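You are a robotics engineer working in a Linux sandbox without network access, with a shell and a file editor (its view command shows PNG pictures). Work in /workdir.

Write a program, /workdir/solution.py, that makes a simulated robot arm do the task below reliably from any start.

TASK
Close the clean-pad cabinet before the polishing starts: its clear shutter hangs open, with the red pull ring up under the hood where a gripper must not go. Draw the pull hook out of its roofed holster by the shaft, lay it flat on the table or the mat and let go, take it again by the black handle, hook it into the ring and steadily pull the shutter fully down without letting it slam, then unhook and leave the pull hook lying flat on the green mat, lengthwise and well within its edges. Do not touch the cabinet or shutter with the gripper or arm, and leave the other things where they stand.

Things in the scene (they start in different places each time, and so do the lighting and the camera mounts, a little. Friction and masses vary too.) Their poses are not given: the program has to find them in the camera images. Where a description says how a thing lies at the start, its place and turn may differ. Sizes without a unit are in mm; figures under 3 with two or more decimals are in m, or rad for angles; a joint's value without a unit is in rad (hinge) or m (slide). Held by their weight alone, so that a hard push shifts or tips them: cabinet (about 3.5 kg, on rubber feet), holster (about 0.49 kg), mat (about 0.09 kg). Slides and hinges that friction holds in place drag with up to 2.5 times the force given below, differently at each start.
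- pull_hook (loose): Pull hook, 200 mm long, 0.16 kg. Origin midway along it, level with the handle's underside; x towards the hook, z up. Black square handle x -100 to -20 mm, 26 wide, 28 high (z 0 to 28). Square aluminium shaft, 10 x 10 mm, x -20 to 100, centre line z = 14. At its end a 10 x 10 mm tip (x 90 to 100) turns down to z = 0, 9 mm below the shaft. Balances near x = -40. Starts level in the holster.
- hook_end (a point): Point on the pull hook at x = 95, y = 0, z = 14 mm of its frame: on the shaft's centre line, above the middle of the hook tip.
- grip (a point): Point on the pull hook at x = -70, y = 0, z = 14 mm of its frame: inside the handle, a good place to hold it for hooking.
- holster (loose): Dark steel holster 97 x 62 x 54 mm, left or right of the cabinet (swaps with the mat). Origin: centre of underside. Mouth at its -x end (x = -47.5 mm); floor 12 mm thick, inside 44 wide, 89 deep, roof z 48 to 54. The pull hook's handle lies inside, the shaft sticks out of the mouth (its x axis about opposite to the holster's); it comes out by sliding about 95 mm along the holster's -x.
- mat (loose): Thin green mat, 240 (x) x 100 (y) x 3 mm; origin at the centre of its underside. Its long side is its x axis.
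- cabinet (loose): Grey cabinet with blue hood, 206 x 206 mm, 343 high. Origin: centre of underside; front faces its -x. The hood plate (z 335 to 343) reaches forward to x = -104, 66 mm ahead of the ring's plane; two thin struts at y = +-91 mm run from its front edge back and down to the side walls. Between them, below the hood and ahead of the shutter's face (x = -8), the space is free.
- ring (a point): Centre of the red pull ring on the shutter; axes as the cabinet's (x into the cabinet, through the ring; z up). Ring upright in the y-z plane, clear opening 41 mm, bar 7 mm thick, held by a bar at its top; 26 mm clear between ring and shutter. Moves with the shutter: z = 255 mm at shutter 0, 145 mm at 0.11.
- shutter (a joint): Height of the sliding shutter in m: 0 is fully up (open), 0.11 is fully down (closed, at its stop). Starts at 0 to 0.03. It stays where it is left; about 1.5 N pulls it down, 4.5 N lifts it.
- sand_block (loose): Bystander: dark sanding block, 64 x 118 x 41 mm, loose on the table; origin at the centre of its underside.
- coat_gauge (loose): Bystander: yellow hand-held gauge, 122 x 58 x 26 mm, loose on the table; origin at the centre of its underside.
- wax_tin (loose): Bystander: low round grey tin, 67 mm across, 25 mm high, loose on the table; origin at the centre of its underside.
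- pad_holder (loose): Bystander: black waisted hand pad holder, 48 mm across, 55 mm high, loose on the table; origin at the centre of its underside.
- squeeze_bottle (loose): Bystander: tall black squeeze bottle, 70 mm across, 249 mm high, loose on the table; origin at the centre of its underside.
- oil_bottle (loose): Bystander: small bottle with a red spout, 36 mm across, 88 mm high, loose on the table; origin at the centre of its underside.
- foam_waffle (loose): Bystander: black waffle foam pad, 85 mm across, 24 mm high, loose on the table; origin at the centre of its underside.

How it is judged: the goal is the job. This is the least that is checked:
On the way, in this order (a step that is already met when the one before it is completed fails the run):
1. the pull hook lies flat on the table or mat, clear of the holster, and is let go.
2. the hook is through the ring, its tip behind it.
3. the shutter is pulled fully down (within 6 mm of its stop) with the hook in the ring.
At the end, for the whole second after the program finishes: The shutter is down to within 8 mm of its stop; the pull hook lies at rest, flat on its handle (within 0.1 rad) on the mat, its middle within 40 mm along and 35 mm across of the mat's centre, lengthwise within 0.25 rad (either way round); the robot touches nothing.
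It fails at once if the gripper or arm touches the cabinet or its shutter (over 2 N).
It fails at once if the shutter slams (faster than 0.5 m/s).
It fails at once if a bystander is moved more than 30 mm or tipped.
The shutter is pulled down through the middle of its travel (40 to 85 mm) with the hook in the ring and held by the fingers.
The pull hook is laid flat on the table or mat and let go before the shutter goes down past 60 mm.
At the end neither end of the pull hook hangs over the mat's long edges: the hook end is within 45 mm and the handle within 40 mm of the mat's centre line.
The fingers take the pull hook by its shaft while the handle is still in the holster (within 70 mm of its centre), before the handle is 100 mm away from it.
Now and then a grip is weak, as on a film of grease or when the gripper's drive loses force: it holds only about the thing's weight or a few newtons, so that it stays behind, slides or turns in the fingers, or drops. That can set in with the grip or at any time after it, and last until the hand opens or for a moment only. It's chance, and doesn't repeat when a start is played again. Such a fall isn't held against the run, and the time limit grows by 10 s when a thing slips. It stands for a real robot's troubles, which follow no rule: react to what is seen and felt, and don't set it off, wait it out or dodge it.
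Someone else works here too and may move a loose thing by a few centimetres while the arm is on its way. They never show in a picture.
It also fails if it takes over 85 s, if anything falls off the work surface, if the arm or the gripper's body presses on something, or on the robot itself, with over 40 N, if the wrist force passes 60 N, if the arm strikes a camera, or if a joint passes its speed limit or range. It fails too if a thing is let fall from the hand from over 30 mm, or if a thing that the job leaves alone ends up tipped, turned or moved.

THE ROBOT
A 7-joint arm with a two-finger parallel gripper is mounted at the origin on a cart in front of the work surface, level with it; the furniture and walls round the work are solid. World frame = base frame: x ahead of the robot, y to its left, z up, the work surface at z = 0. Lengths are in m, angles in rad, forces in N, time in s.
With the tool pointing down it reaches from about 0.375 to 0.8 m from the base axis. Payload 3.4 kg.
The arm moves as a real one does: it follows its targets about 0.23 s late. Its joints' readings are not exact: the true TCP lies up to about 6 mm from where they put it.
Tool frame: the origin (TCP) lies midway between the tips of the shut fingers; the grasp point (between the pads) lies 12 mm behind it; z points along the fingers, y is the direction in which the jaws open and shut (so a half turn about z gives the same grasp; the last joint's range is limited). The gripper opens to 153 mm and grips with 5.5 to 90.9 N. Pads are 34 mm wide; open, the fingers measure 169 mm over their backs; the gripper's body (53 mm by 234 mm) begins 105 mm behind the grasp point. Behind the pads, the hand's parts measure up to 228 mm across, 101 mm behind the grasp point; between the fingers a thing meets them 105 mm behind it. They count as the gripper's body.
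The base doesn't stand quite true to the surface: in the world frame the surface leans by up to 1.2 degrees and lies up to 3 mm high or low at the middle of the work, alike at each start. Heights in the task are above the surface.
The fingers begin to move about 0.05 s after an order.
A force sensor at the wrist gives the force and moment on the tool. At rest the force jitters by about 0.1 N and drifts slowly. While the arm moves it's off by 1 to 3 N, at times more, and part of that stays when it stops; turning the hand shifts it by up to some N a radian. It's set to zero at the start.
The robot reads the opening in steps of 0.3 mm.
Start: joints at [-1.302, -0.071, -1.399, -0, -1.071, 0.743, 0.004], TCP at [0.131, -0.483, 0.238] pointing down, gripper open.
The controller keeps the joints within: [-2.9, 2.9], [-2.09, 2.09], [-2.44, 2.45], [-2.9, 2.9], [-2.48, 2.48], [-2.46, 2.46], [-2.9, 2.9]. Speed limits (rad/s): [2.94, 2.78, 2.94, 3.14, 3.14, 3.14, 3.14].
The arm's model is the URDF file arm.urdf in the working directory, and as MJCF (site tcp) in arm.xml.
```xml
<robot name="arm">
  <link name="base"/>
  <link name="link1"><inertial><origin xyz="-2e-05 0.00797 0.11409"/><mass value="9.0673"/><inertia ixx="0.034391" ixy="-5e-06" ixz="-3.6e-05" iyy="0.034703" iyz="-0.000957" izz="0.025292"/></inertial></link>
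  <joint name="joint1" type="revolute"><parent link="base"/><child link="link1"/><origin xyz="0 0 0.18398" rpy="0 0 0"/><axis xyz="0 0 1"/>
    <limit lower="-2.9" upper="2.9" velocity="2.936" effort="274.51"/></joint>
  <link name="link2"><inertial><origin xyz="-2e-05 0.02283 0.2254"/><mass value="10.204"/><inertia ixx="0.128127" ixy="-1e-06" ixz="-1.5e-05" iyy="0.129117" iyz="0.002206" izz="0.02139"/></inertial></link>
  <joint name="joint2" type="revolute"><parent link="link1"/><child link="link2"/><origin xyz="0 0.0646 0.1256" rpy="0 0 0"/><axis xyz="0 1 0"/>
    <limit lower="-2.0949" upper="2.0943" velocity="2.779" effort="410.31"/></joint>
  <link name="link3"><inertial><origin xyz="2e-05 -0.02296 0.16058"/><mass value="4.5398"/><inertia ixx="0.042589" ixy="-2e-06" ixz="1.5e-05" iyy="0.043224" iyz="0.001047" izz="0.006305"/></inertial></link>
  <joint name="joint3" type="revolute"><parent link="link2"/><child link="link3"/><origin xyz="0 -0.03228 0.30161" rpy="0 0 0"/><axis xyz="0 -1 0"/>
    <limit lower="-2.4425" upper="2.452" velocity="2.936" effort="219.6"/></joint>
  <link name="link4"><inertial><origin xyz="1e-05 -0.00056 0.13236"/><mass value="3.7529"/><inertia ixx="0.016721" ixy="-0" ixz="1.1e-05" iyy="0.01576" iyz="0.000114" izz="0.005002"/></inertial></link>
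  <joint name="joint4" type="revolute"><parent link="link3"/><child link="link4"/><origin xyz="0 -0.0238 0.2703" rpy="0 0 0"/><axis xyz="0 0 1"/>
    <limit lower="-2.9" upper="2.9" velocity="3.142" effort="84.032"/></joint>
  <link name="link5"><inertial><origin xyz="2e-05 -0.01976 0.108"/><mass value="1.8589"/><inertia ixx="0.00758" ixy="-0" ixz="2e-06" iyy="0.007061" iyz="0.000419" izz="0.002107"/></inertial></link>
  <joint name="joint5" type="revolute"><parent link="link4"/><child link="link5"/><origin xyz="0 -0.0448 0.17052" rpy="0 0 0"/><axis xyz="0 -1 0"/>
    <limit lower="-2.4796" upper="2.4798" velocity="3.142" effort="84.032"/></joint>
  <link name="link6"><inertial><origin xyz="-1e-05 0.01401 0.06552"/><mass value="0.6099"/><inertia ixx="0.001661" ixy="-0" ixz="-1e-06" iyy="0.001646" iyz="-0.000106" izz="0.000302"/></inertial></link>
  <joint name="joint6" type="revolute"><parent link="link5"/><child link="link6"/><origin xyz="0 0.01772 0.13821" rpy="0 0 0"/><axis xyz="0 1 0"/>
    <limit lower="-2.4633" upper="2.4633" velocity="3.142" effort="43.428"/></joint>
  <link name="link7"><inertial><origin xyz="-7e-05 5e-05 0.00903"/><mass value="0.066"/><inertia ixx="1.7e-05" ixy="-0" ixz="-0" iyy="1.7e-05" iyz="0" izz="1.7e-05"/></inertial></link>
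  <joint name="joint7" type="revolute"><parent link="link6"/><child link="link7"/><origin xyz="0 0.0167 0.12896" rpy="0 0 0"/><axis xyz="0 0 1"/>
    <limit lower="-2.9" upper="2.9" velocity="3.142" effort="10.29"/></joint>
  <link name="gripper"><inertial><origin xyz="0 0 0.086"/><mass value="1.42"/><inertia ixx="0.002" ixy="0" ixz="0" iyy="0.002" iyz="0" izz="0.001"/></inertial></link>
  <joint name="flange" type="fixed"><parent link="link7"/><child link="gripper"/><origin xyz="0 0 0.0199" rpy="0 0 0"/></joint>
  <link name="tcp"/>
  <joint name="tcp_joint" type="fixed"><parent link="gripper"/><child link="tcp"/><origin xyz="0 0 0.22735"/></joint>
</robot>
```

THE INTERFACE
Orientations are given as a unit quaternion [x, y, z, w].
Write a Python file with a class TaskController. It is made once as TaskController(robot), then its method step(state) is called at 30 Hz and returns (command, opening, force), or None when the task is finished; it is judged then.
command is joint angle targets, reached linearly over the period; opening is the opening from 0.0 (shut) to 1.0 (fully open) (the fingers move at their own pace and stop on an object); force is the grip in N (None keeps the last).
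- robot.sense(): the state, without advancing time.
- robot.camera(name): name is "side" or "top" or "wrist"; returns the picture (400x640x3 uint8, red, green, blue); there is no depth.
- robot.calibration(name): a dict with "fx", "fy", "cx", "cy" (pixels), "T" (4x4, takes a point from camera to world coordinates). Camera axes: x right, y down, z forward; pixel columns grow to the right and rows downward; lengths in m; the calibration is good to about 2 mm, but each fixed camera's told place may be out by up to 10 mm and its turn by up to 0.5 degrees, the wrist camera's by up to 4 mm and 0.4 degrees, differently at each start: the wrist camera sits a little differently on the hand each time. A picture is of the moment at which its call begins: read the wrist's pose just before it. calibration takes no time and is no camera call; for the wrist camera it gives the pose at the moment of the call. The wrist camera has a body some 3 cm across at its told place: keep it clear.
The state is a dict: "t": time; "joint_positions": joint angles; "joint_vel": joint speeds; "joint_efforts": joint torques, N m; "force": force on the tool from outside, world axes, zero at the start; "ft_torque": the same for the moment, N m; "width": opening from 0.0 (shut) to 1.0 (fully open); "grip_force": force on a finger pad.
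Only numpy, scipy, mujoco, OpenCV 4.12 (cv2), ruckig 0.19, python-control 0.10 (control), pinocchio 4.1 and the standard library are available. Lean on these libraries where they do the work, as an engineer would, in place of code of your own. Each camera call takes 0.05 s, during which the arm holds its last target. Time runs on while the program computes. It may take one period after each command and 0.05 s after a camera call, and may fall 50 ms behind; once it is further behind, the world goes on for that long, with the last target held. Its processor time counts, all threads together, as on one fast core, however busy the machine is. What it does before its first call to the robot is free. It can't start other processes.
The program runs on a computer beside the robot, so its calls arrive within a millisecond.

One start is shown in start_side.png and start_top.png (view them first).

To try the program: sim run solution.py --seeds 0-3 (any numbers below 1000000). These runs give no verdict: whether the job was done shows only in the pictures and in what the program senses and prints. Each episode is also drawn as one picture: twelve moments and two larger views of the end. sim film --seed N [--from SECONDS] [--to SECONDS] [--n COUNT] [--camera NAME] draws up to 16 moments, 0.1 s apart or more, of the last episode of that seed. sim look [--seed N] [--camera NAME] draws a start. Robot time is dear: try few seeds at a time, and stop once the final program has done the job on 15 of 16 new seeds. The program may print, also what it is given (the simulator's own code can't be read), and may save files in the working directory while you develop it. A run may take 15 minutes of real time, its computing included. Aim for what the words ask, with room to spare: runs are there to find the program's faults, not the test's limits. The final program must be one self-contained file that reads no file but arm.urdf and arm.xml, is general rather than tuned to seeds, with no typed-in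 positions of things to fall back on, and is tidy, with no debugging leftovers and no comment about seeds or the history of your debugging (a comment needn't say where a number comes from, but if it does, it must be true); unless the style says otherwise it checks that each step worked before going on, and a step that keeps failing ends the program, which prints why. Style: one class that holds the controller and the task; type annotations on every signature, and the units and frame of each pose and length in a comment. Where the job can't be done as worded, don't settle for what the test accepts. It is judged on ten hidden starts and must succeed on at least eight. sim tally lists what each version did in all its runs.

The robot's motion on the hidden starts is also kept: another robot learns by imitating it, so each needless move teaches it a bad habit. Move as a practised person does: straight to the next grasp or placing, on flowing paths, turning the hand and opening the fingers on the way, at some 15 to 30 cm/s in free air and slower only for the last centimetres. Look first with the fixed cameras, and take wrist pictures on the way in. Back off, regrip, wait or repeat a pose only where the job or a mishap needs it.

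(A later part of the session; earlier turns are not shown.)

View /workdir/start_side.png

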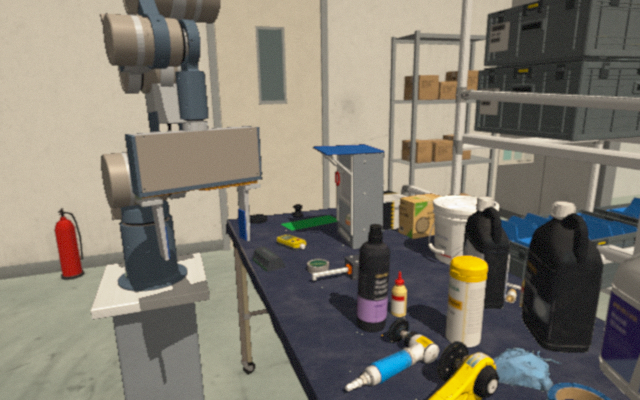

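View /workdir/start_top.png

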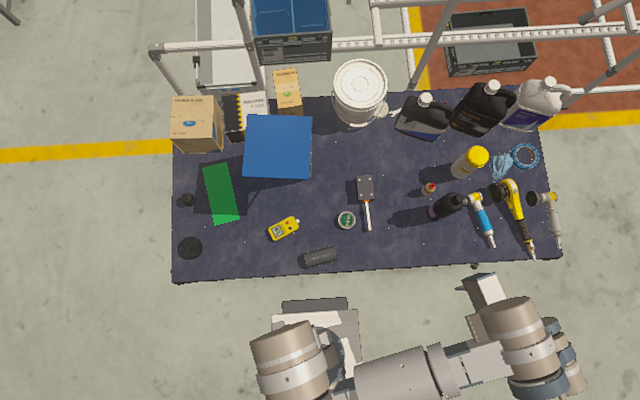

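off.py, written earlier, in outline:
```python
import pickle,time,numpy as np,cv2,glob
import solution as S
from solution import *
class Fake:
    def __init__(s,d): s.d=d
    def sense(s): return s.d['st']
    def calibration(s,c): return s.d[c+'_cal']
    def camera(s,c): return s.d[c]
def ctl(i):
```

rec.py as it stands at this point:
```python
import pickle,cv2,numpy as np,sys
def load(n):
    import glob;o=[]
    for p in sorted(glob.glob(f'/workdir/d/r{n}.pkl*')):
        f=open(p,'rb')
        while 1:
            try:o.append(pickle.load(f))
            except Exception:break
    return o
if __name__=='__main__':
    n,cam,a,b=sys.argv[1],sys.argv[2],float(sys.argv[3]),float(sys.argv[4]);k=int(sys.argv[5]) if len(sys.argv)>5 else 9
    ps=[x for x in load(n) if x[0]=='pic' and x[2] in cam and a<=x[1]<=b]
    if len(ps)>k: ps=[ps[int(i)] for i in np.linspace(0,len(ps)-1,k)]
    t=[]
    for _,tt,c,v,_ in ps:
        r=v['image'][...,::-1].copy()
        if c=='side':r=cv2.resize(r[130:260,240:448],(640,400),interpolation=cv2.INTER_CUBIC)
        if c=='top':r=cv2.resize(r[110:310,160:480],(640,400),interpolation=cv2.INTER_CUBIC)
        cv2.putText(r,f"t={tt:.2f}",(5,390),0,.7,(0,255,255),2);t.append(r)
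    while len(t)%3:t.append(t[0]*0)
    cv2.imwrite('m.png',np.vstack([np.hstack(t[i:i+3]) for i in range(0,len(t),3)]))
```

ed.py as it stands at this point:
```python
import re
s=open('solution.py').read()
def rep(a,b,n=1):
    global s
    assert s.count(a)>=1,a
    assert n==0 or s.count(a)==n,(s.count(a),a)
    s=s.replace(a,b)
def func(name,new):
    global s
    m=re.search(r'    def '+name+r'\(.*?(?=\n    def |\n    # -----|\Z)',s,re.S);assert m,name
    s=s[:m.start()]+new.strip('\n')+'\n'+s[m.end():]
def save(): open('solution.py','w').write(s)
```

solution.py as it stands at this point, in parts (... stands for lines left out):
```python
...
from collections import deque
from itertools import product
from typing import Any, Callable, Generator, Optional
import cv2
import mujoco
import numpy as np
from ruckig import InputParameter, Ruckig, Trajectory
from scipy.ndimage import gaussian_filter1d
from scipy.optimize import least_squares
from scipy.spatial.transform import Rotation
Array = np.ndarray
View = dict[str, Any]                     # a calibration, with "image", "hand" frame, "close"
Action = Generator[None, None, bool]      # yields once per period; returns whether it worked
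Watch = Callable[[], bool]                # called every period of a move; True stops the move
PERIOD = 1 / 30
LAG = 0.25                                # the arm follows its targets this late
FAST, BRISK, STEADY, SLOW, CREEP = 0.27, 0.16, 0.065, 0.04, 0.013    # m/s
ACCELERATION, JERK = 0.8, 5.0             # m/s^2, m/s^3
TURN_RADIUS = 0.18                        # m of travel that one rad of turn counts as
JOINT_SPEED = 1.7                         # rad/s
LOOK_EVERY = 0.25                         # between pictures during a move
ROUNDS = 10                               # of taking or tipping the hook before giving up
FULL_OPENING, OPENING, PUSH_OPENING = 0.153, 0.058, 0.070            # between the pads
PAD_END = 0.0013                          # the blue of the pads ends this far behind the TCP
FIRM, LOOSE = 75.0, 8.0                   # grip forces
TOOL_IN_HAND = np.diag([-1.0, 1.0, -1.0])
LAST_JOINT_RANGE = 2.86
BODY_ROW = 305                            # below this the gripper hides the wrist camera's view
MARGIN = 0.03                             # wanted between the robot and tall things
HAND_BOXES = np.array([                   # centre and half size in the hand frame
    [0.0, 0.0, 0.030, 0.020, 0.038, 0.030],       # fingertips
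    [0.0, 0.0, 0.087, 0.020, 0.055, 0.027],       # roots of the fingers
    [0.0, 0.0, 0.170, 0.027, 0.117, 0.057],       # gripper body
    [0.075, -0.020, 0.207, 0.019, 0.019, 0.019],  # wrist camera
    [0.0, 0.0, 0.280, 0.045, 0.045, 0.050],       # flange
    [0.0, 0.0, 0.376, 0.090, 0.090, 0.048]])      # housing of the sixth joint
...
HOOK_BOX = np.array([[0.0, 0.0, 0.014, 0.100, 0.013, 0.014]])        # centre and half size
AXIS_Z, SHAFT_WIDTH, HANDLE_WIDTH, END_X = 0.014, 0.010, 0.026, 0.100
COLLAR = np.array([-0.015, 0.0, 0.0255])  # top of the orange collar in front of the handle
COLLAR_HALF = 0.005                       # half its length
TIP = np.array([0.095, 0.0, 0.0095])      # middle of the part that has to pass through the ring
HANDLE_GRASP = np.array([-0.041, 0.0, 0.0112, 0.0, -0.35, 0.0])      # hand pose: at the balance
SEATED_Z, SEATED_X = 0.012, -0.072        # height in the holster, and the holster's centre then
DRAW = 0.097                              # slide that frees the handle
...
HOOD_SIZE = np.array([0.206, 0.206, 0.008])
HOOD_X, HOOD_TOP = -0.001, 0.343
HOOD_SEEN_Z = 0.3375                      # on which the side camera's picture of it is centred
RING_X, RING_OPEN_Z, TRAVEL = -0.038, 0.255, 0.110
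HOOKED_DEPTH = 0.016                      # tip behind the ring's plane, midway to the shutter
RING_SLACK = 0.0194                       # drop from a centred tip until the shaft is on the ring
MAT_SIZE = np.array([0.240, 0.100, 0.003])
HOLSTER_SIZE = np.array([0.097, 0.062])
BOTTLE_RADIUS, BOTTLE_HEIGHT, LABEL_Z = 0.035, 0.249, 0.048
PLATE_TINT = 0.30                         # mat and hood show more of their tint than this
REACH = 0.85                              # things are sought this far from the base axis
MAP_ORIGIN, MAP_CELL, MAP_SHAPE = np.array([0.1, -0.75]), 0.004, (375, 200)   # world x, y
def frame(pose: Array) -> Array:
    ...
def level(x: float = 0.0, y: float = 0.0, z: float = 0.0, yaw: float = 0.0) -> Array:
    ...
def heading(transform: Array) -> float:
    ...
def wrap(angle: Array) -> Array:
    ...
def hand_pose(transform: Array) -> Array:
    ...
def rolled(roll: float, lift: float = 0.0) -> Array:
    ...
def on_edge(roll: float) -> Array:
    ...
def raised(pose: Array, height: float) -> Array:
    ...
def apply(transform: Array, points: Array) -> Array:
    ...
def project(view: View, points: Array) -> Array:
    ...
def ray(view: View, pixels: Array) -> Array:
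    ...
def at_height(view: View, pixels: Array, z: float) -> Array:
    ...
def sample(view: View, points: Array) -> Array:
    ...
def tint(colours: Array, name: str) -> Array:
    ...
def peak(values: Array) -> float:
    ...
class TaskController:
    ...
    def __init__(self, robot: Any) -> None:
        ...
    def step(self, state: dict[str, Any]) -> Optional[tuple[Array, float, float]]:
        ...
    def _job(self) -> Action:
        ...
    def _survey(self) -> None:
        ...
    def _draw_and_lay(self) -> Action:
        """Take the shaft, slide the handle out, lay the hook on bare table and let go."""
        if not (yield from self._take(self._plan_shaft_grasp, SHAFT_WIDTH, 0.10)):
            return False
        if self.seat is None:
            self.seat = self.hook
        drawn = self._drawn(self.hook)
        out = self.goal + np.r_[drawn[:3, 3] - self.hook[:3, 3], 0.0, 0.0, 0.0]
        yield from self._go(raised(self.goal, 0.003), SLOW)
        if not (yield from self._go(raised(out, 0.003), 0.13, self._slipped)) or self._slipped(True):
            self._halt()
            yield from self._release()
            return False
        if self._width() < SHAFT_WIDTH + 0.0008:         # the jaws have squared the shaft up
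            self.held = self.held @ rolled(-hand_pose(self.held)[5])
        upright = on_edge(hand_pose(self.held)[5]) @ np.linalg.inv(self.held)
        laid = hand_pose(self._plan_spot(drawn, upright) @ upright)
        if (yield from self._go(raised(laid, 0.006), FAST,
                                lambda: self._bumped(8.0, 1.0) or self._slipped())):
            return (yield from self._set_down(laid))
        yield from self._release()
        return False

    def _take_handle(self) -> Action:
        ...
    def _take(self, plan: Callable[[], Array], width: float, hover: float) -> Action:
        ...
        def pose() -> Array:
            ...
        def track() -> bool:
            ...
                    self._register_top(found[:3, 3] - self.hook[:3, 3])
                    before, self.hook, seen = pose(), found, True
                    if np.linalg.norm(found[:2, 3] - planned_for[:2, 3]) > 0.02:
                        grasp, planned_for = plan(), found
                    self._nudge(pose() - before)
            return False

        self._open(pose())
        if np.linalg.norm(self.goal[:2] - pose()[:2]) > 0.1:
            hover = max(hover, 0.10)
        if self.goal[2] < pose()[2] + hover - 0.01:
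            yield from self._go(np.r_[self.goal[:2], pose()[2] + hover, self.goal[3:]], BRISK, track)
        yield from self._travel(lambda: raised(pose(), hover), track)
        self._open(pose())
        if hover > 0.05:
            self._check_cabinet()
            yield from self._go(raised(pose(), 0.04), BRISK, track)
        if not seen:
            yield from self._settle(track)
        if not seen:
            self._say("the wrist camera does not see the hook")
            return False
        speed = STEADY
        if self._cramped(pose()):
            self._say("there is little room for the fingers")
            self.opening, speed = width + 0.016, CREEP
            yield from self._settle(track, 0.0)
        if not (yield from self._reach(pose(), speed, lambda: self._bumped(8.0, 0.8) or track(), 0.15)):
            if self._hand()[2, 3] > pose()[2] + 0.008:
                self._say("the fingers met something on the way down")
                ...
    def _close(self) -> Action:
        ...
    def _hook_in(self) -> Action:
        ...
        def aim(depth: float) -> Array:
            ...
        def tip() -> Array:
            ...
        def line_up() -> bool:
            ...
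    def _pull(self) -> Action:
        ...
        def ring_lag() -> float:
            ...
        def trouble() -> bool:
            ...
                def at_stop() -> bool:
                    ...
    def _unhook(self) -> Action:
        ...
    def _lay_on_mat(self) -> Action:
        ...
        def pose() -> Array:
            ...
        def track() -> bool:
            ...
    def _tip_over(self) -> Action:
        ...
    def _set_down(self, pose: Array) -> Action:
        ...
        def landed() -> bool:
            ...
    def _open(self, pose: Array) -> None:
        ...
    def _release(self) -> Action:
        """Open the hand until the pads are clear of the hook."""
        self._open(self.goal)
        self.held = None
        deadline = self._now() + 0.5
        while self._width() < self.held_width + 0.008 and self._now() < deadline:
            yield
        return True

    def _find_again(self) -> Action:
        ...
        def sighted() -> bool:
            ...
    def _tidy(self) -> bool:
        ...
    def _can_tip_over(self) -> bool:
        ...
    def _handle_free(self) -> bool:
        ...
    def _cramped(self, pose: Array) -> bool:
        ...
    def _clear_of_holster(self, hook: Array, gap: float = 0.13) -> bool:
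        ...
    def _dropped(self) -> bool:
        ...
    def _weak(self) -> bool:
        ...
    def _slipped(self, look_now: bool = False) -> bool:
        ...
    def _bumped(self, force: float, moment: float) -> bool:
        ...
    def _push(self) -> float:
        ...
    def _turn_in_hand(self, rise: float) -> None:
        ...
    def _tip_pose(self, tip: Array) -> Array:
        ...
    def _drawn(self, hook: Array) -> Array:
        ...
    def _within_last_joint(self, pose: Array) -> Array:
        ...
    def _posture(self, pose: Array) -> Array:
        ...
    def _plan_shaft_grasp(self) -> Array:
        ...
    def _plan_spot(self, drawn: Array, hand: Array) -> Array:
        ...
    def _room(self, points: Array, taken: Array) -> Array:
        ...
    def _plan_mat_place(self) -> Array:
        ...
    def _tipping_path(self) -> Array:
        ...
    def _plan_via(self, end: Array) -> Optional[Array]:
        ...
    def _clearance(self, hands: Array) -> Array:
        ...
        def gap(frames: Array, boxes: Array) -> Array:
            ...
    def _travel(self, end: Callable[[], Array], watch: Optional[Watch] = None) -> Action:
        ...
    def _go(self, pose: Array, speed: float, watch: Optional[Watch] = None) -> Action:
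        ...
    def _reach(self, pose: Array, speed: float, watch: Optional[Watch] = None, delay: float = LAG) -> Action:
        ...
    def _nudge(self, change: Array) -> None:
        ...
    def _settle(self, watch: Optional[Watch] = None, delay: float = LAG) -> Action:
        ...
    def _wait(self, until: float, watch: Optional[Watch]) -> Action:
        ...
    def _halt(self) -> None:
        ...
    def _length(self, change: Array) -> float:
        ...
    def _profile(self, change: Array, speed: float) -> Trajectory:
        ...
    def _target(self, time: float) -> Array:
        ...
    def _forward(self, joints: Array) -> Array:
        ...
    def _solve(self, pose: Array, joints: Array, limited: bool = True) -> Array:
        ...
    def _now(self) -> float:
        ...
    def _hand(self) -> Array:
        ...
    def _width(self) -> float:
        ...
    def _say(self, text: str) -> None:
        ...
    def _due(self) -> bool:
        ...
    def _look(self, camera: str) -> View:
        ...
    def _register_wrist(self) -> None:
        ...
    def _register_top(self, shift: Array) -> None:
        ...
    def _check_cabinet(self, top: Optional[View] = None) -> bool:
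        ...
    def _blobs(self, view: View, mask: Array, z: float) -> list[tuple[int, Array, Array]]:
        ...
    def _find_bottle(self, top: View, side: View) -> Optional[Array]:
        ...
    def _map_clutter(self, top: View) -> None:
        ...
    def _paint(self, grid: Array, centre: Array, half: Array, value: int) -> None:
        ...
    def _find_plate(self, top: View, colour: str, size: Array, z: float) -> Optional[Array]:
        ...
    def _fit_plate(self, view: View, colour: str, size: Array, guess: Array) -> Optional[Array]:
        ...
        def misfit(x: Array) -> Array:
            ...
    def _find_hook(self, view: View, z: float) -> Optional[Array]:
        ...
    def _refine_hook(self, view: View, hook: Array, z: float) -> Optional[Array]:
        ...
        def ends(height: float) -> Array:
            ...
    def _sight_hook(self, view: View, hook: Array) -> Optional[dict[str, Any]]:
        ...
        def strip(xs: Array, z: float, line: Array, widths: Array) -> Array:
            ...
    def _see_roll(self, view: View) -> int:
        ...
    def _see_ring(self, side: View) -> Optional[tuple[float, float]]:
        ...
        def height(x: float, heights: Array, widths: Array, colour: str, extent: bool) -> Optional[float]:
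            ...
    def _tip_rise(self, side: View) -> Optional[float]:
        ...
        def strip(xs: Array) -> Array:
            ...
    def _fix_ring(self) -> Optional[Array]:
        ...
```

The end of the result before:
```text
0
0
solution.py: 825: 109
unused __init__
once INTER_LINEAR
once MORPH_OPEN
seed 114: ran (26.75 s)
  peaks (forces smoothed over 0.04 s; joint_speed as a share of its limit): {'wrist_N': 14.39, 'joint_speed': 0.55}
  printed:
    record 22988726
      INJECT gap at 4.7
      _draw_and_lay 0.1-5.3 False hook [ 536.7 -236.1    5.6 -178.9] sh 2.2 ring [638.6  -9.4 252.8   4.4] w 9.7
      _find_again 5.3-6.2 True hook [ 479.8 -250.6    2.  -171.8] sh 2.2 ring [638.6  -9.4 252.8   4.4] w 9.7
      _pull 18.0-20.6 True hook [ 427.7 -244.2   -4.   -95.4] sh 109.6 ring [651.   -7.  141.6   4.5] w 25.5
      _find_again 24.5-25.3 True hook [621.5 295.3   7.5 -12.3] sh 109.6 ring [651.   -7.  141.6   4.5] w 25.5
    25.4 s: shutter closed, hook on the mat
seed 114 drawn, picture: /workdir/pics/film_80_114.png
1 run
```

```bash
cd /workdir && sim run solution.py --seeds 200-203
```

```text
seed 200: ran (22.62 s)
  peaks (forces smoothed over 0.04 s; joint_speed as a share of its limit): {'wrist_N': 18.18, 'joint_speed': 0.53}
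  printed:
    21.3 s: shutter closed, hook on the mat
seed 201: ran (23.48 s)
  peaks (forces smoothed over 0.04 s; joint_speed as a share of its limit): {'wrist_N': 7.98, 'joint_speed': 0.55}
  printed:
    22.2 s: shutter closed, hook on the mat
seed 202: ran (28.12 s)
  peaks (forces smoothed over 0.04 s; joint_speed as a share of its limit): {'wrist_N': 19.05, 'joint_speed': 0.5}
  printed:
    26.8 s: shutter closed, hook on the mat
seed 203: ran (25.35 s)
  peaks (forces smoothed over 0.04 s; joint_speed as a share of its limit): {'wrist_N': 13.22, 'joint_speed': 0.53}
  printed:
    2.9 s: there is little room for the fingers
    24.1 s: shutter closed, hook on the mat
seed 200 drawn, picture: /workdir/pics/film_84_200.png
seed 201 drawn, picture: /workdir/pics/film_84_201.png
seed 202 drawn, picture: /workdir/pics/film_84_202.png
seed 203 drawn, picture: /workdir/pics/film_84_203.png
4 run
```

View /workdir/pics/film_84_202.png

View /workdir/pics/film_84_203.png

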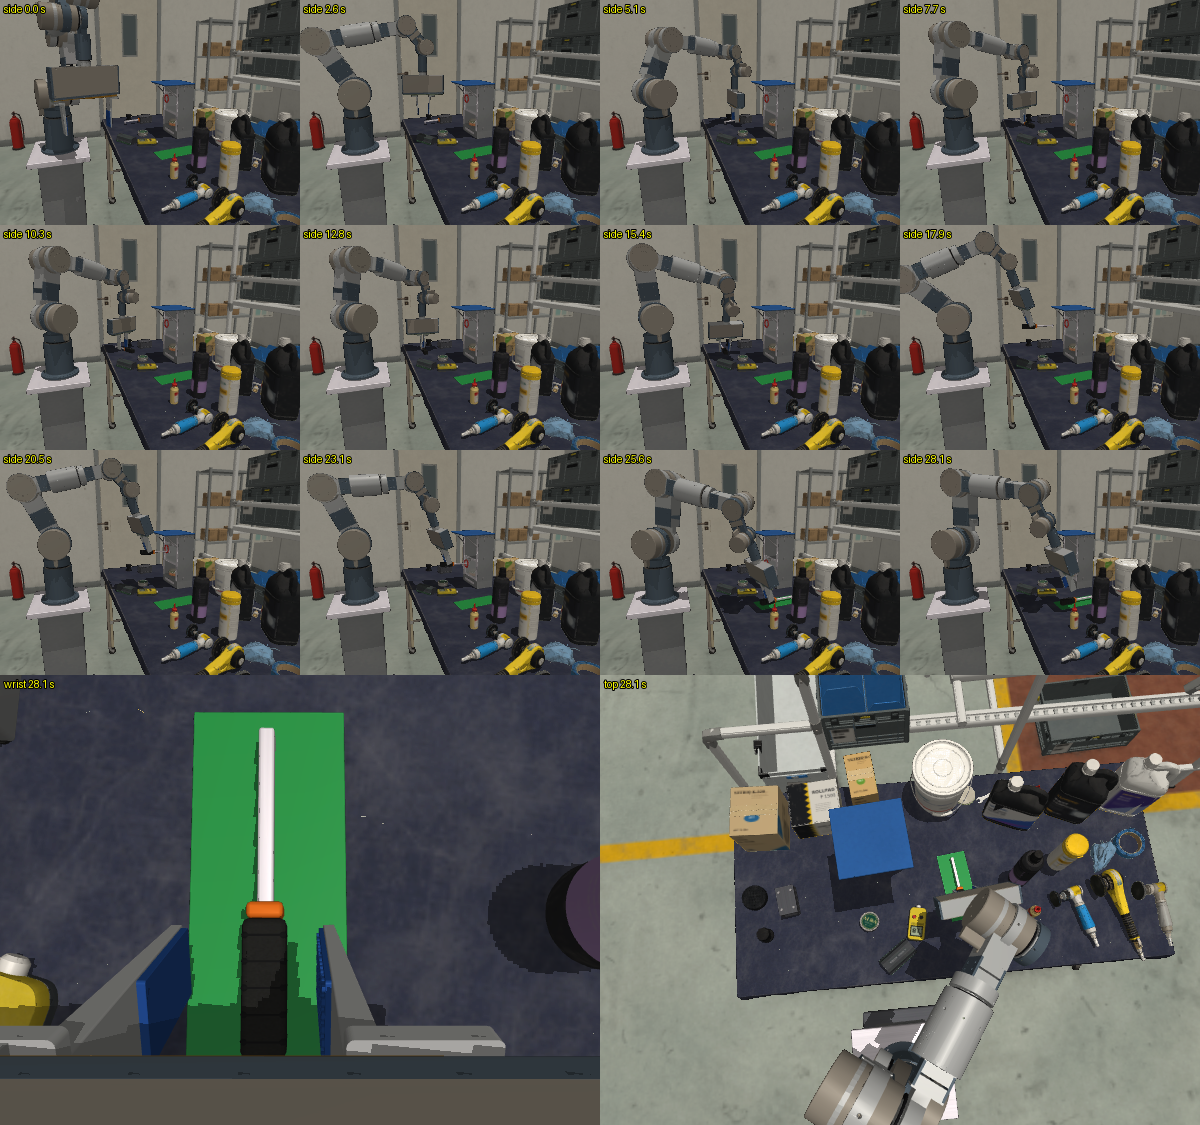

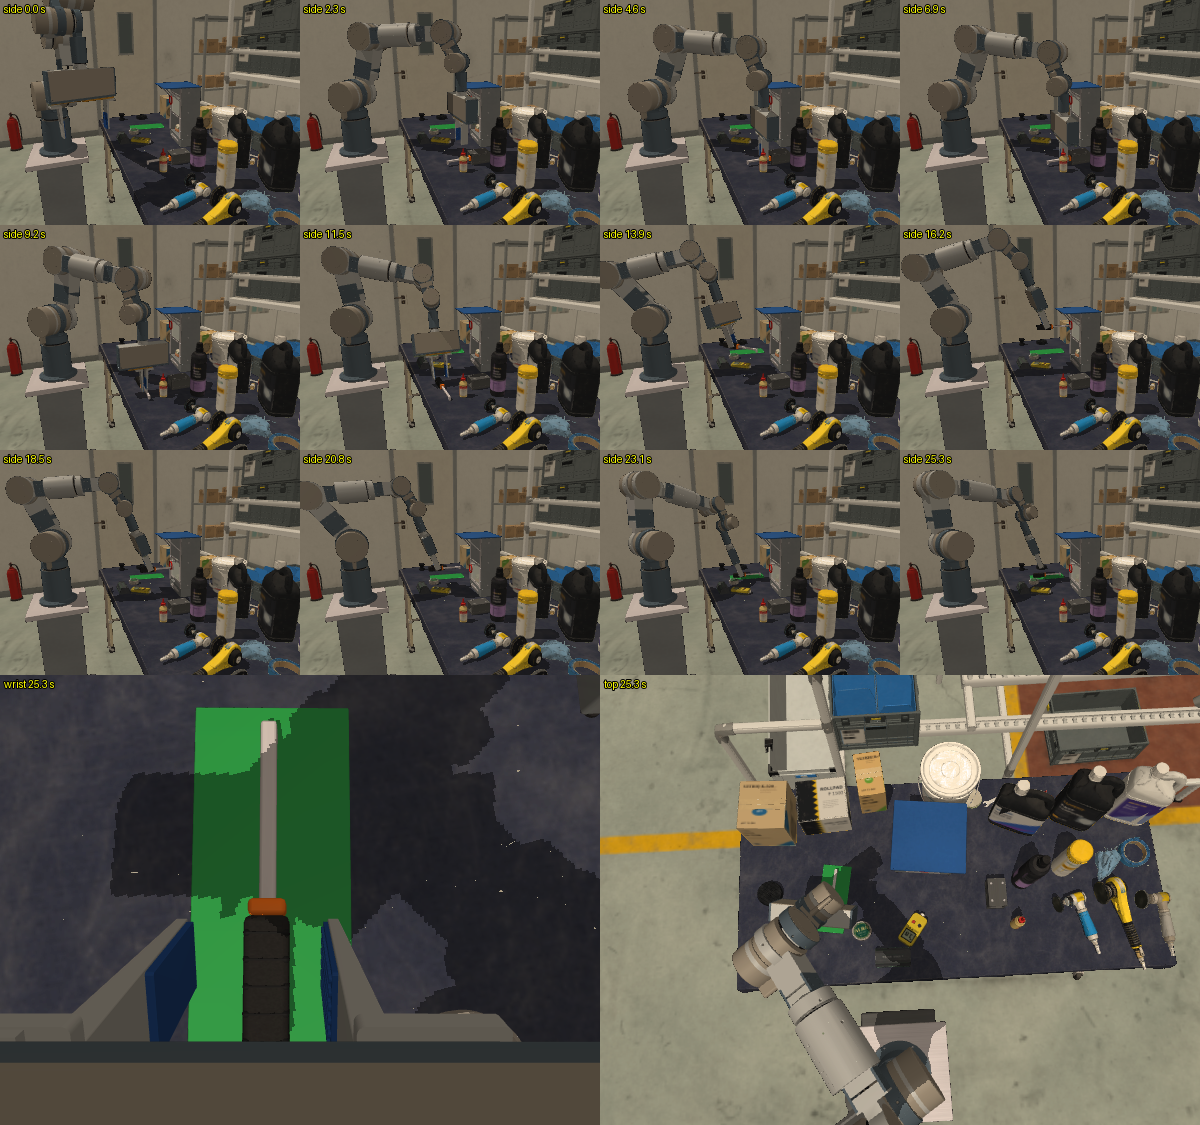

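```bash
cd /workdir && sim film --seed 202 --from 5 --to 16 --n 16 --camera wrist; sim film --seed 203 --from 1.5 --to 11 --n 12 --camera wrist
```

```text
picture: /workdir/pics/part_1_202.png
picture: /workdir/pics/part_2_203.png
```

View /workdir/pics/part_1_202.png

View /workdir/pics/part_2_203.png

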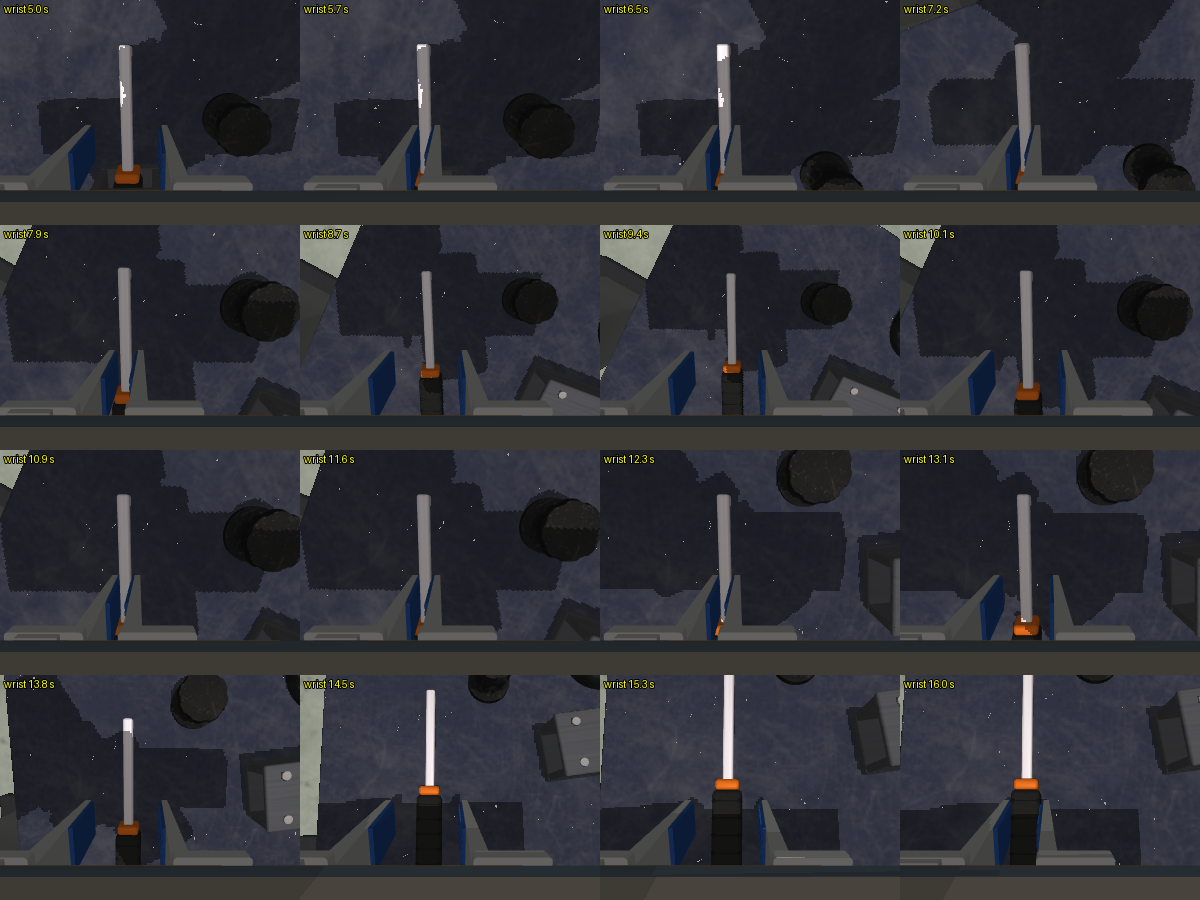

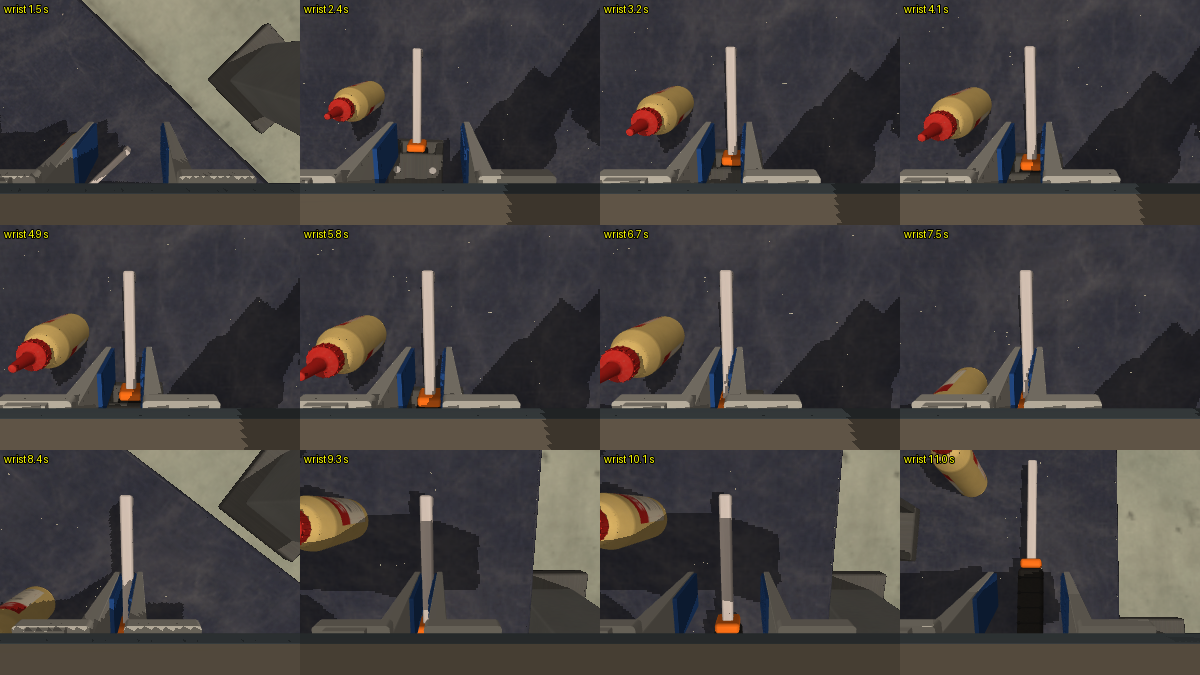

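```bash
cd /workdir && sim tally | tail -2; sim run dev.py --seeds 202-203
```

```text
version 15, iC.py: 3 runs, on seeds 114; peak wrist force 62 N, highest fall 178 mm, largest shift of a thing to be left alone 29 mm
version 16, solution.py as it stands: 4 runs, on seeds 200-203; peak wrist force 19 N, highest fall 3 mm, largest shift of a thing to be left alone 2 mm
seed 202: ran (24.02 s)
  peaks (forces smoothed over 0.04 s; joint_speed as a share of its limit): {'wrist_N': 20.48, 'joint_speed': 0.49}
  printed:
    record 23290383
      _pull 15.5-18.0 True hook [423.  296.5   1.9  93.8] sh 108.3 ring [641.7  15.  142.4   4.3] w 25.5
      _find_again 21.7-22.6 True hook [ 594.9 -255.6   -2.9    5.4] sh 108.3 ring [641.7  15.  142.4   4.3] w 25.5
    22.7 s: shutter closed, hook on the mat
seed 203: ran (25.35 s)
  peaks (forces smoothed over 0.04 s; joint_speed as a share of its limit): {'wrist_N': 13.22, 'joint_speed': 0.53}
  printed:
    record 23290421
    2.9 s: there is little room for the fingers
      _pull 16.6-19.1 True hook [ 386.1 -346.4   -6.8  -90.6] sh 111.3 ring [ 626.4 -125.2  134.5   -6.1] w 25.5
      _find_again 23.0-23.9 True hook [588.5 195.4   5.8  -9.6] sh 111.3 ring [ 626.4 -125.2  134.5   -6.1] w 25.5
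    24.1 s: shutter closed, hook on the mat
seed 202 drawn, picture: /workdir/pics/film_86_202.png
seed 203 drawn, picture: /workdir/pics/film_86_203.png
2 run
```

```bash
cd /workdir && cat > cm.py <<'EOF'
from off import *
from rec import load
ims=[]
def one(v,c):
    v=dict(v);v['image']=v['image'].astype('f4');v['close']=False
    c.hook=c._find_hook(v,SEATED_Z);c.mat=c._find_plate(v,'green',MAT_SIZE,.003);c._map_clutter(v)
    r,k=np.indices(MAP_SHAPE);cells=np.dstack([k,r])*MAP_CELL+c.map_origin
    col=sample(v,np.dstack([cells,np.full(MAP_SHAPE,.01)]));b=tint(cv2.GaussianBlur(col,(0,0),1.),'blue')
    o=[np.clip(col[...,::-1]*2,0,255),np.dstack([np.clip((b+.1)*600,0,255)]*3),np.dstack([c.clutter*200]*3)]
    ims.append(np.hstack([cv2.resize(x.astype('u1').transpose(1,0,2)[::-1,::-1][30:165,40:335],None,fx=2,fy=2) for x in o]))
one([x for x in load('23290421') if x[0]=='pic' and x[2]=='top'][0][3],ctl(0))
for i in (16,23,35): c=ctl(i);one(c._look('top'),c)
cv2.imwrite('m.png',np.vstack(ims))
EOF
python3 cm.py
```

View /workdir/m.png

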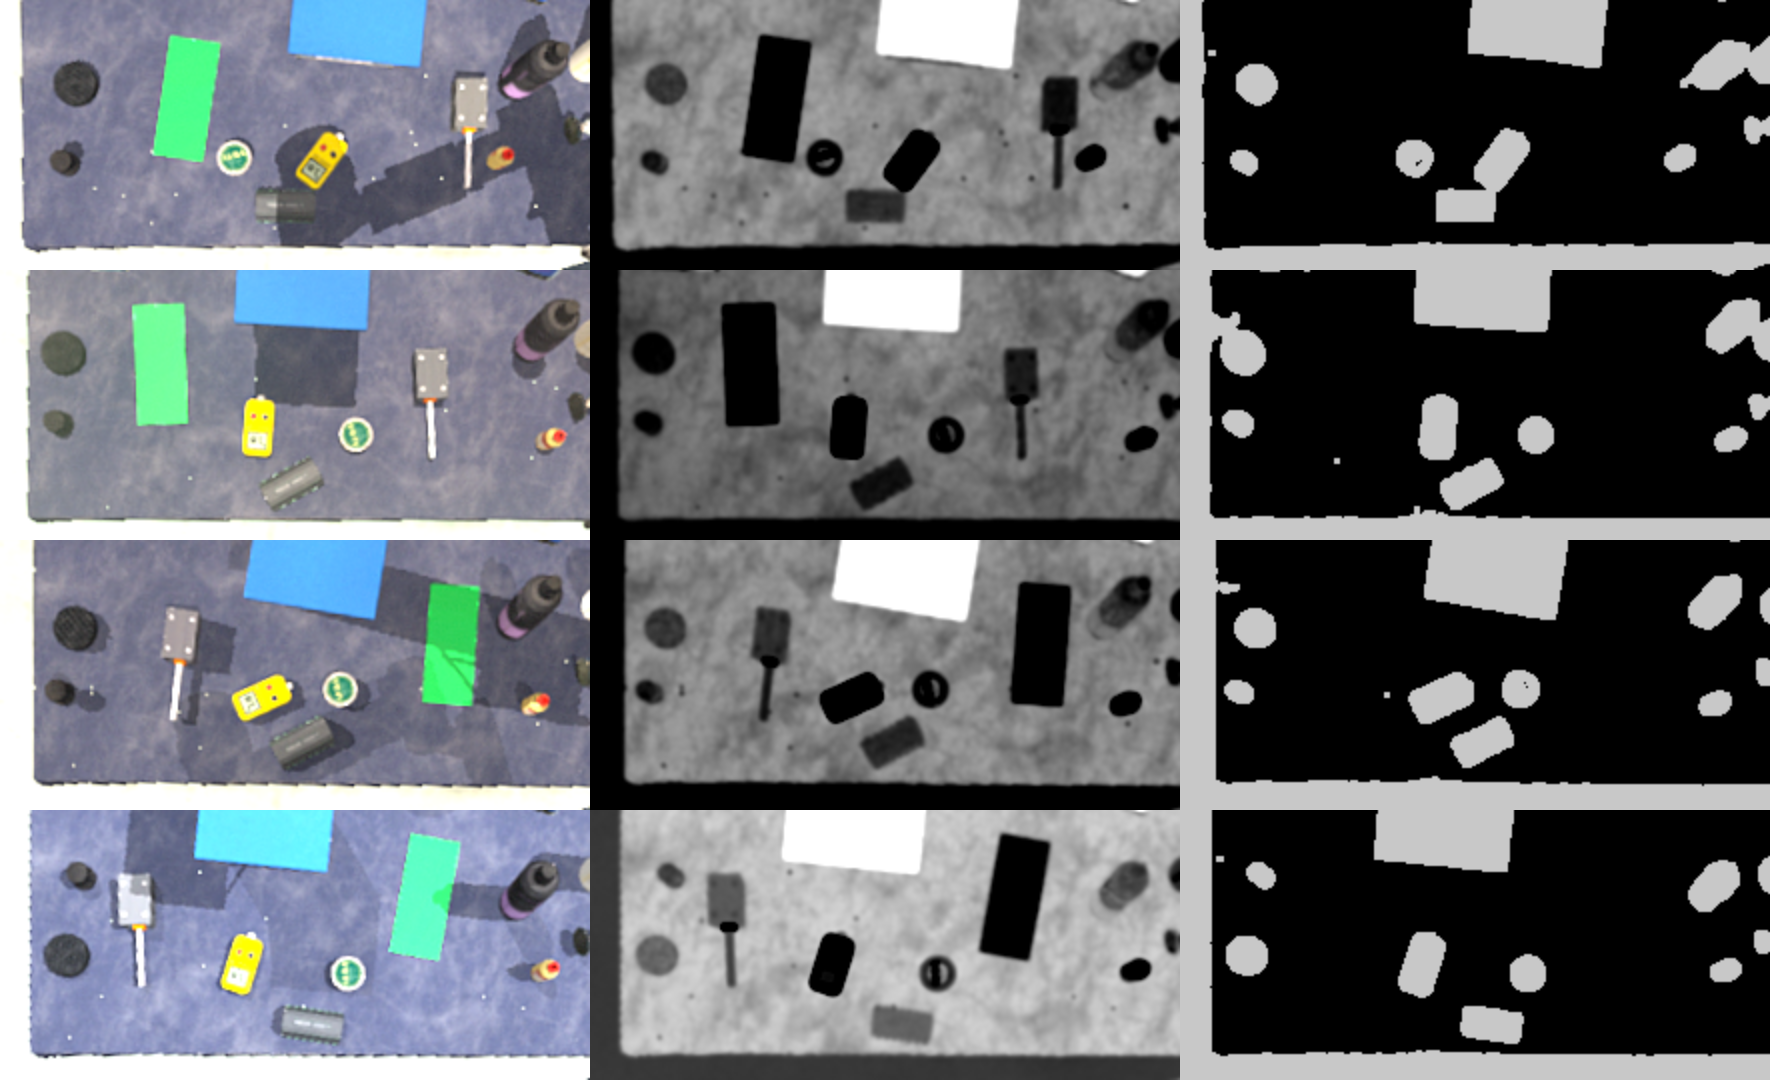

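```bash
cd /workdir && cat > e17.py <<'EOF'
from ed import *
func('_cramped','''
    def _finger_room(self, pose: Array) -> float:
        """Distance on the table from the open fingers, at that pose, to the nearest thing."""
        half = self.opening / 2 + 0.004
        fingers = list(product((-0.017, 0.0, 0.017), (-half, half), (0.0,)))
        return float(self._room(apply(frame(pose), fingers), self.clutter).min())
''')
rep("if self._cramped(pose()):","if self._finger_room(pose()) < 0.006:")
func('_open','''
    def _open(self, pose: Array, width: float) -> None:
        """Open the hand round a part of the hook; less near other things or leaning sideways."""
        self.opening, self.force = OPENING - 0.05 * abs(np.arcsin(frame(pose)[2, 1])), FIRM
        if self._finger_room(pose) < 0.02:
            self.opening = min(self.opening, width + 0.022)
''')
rep("self._open(pose())","self._open(pose(), width)",2)
rep("self._open(self.goal)","self._open(self.goal, self.held_width)")
rep('''            return (yield from self._set_down(laid))
        yield from self._release()
''','''            return (yield from self._set_down(laid))
        self._say("the hook slipped or touched early on the way to the table")
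        yield from self._release()
''')
rep('''                # The''','''                # The''',0) if False else None
save()
EOF
python3 e17.py; sed -n 820,828p solution.py; awk 'length>108{print NR": "$0}' solution.py; sim run solution.py --seeds 203-206
```

```text
        speed = min(speed, JOINT_SPEED * self._length(change) / max(joint_rate, 1e-6))
        progress = self._profile(change, speed)
        ramp = min(progress.duration / 2, speed / ACCELERATION + ACCELERATION / JERK)
        start = max(self._now(), self.end_time - min(ramp, self.braking))
        self.strokes.append((start, progress, change))
        self.goal, self.end_time, self.braking = pose, start + progress.duration, ramp
        return (yield from self._wait(self.end_time - ramp - PERIOD, watch))

    def _reach(self, pose: Array, speed: float, watch: Optional[Watch] = None, delay: float = LAG) -> Action:
828:     def _reach(self, pose: Array, speed: float, watch: Optional[Watch] = None, delay: float = LAG) -> Action:
seed 203: ran (25.55 s)
  peaks (forces smoothed over 0.04 s; joint_speed as a share of its limit): {'wrist_N': 10.26, 'joint_speed': 0.53}
  printed:
    2.9 s: there is little room for the fingers
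    24.2 s: shutter closed, hook on the mat
seed 204: ran (22.63 s)
  peaks (forces smoothed over 0.04 s; joint_speed as a share of its limit): {'wrist_N': 10.43, 'joint_speed': 0.59}
  printed:
    21.3 s: shutter closed, hook on the mat
seed 205: ran (22.88 s)
  peaks (forces smoothed over 0.04 s; joint_speed as a share of its limit): {'wrist_N': 10.21, 'joint_speed': 0.52}
  printed:
    21.6 s: shutter closed, hook on the mat
seed 206: ran (24.05 s)
  peaks (forces smoothed over 0.04 s; joint_speed as a share of its limit): {'wrist_N': 19.86, 'joint_speed': 0.52}
  printed:
    22.8 s: shutter closed, hook on the mat
seed 203 drawn, picture: /workdir/pics/film_90_203.png
seed 204 drawn, picture: /workdir/pics/film_90_204.png
seed 205 drawn, picture: /workdir/pics/film_90_205.png
seed 206 drawn, picture: /workdir/pics/film_90_206.png
4 run
```

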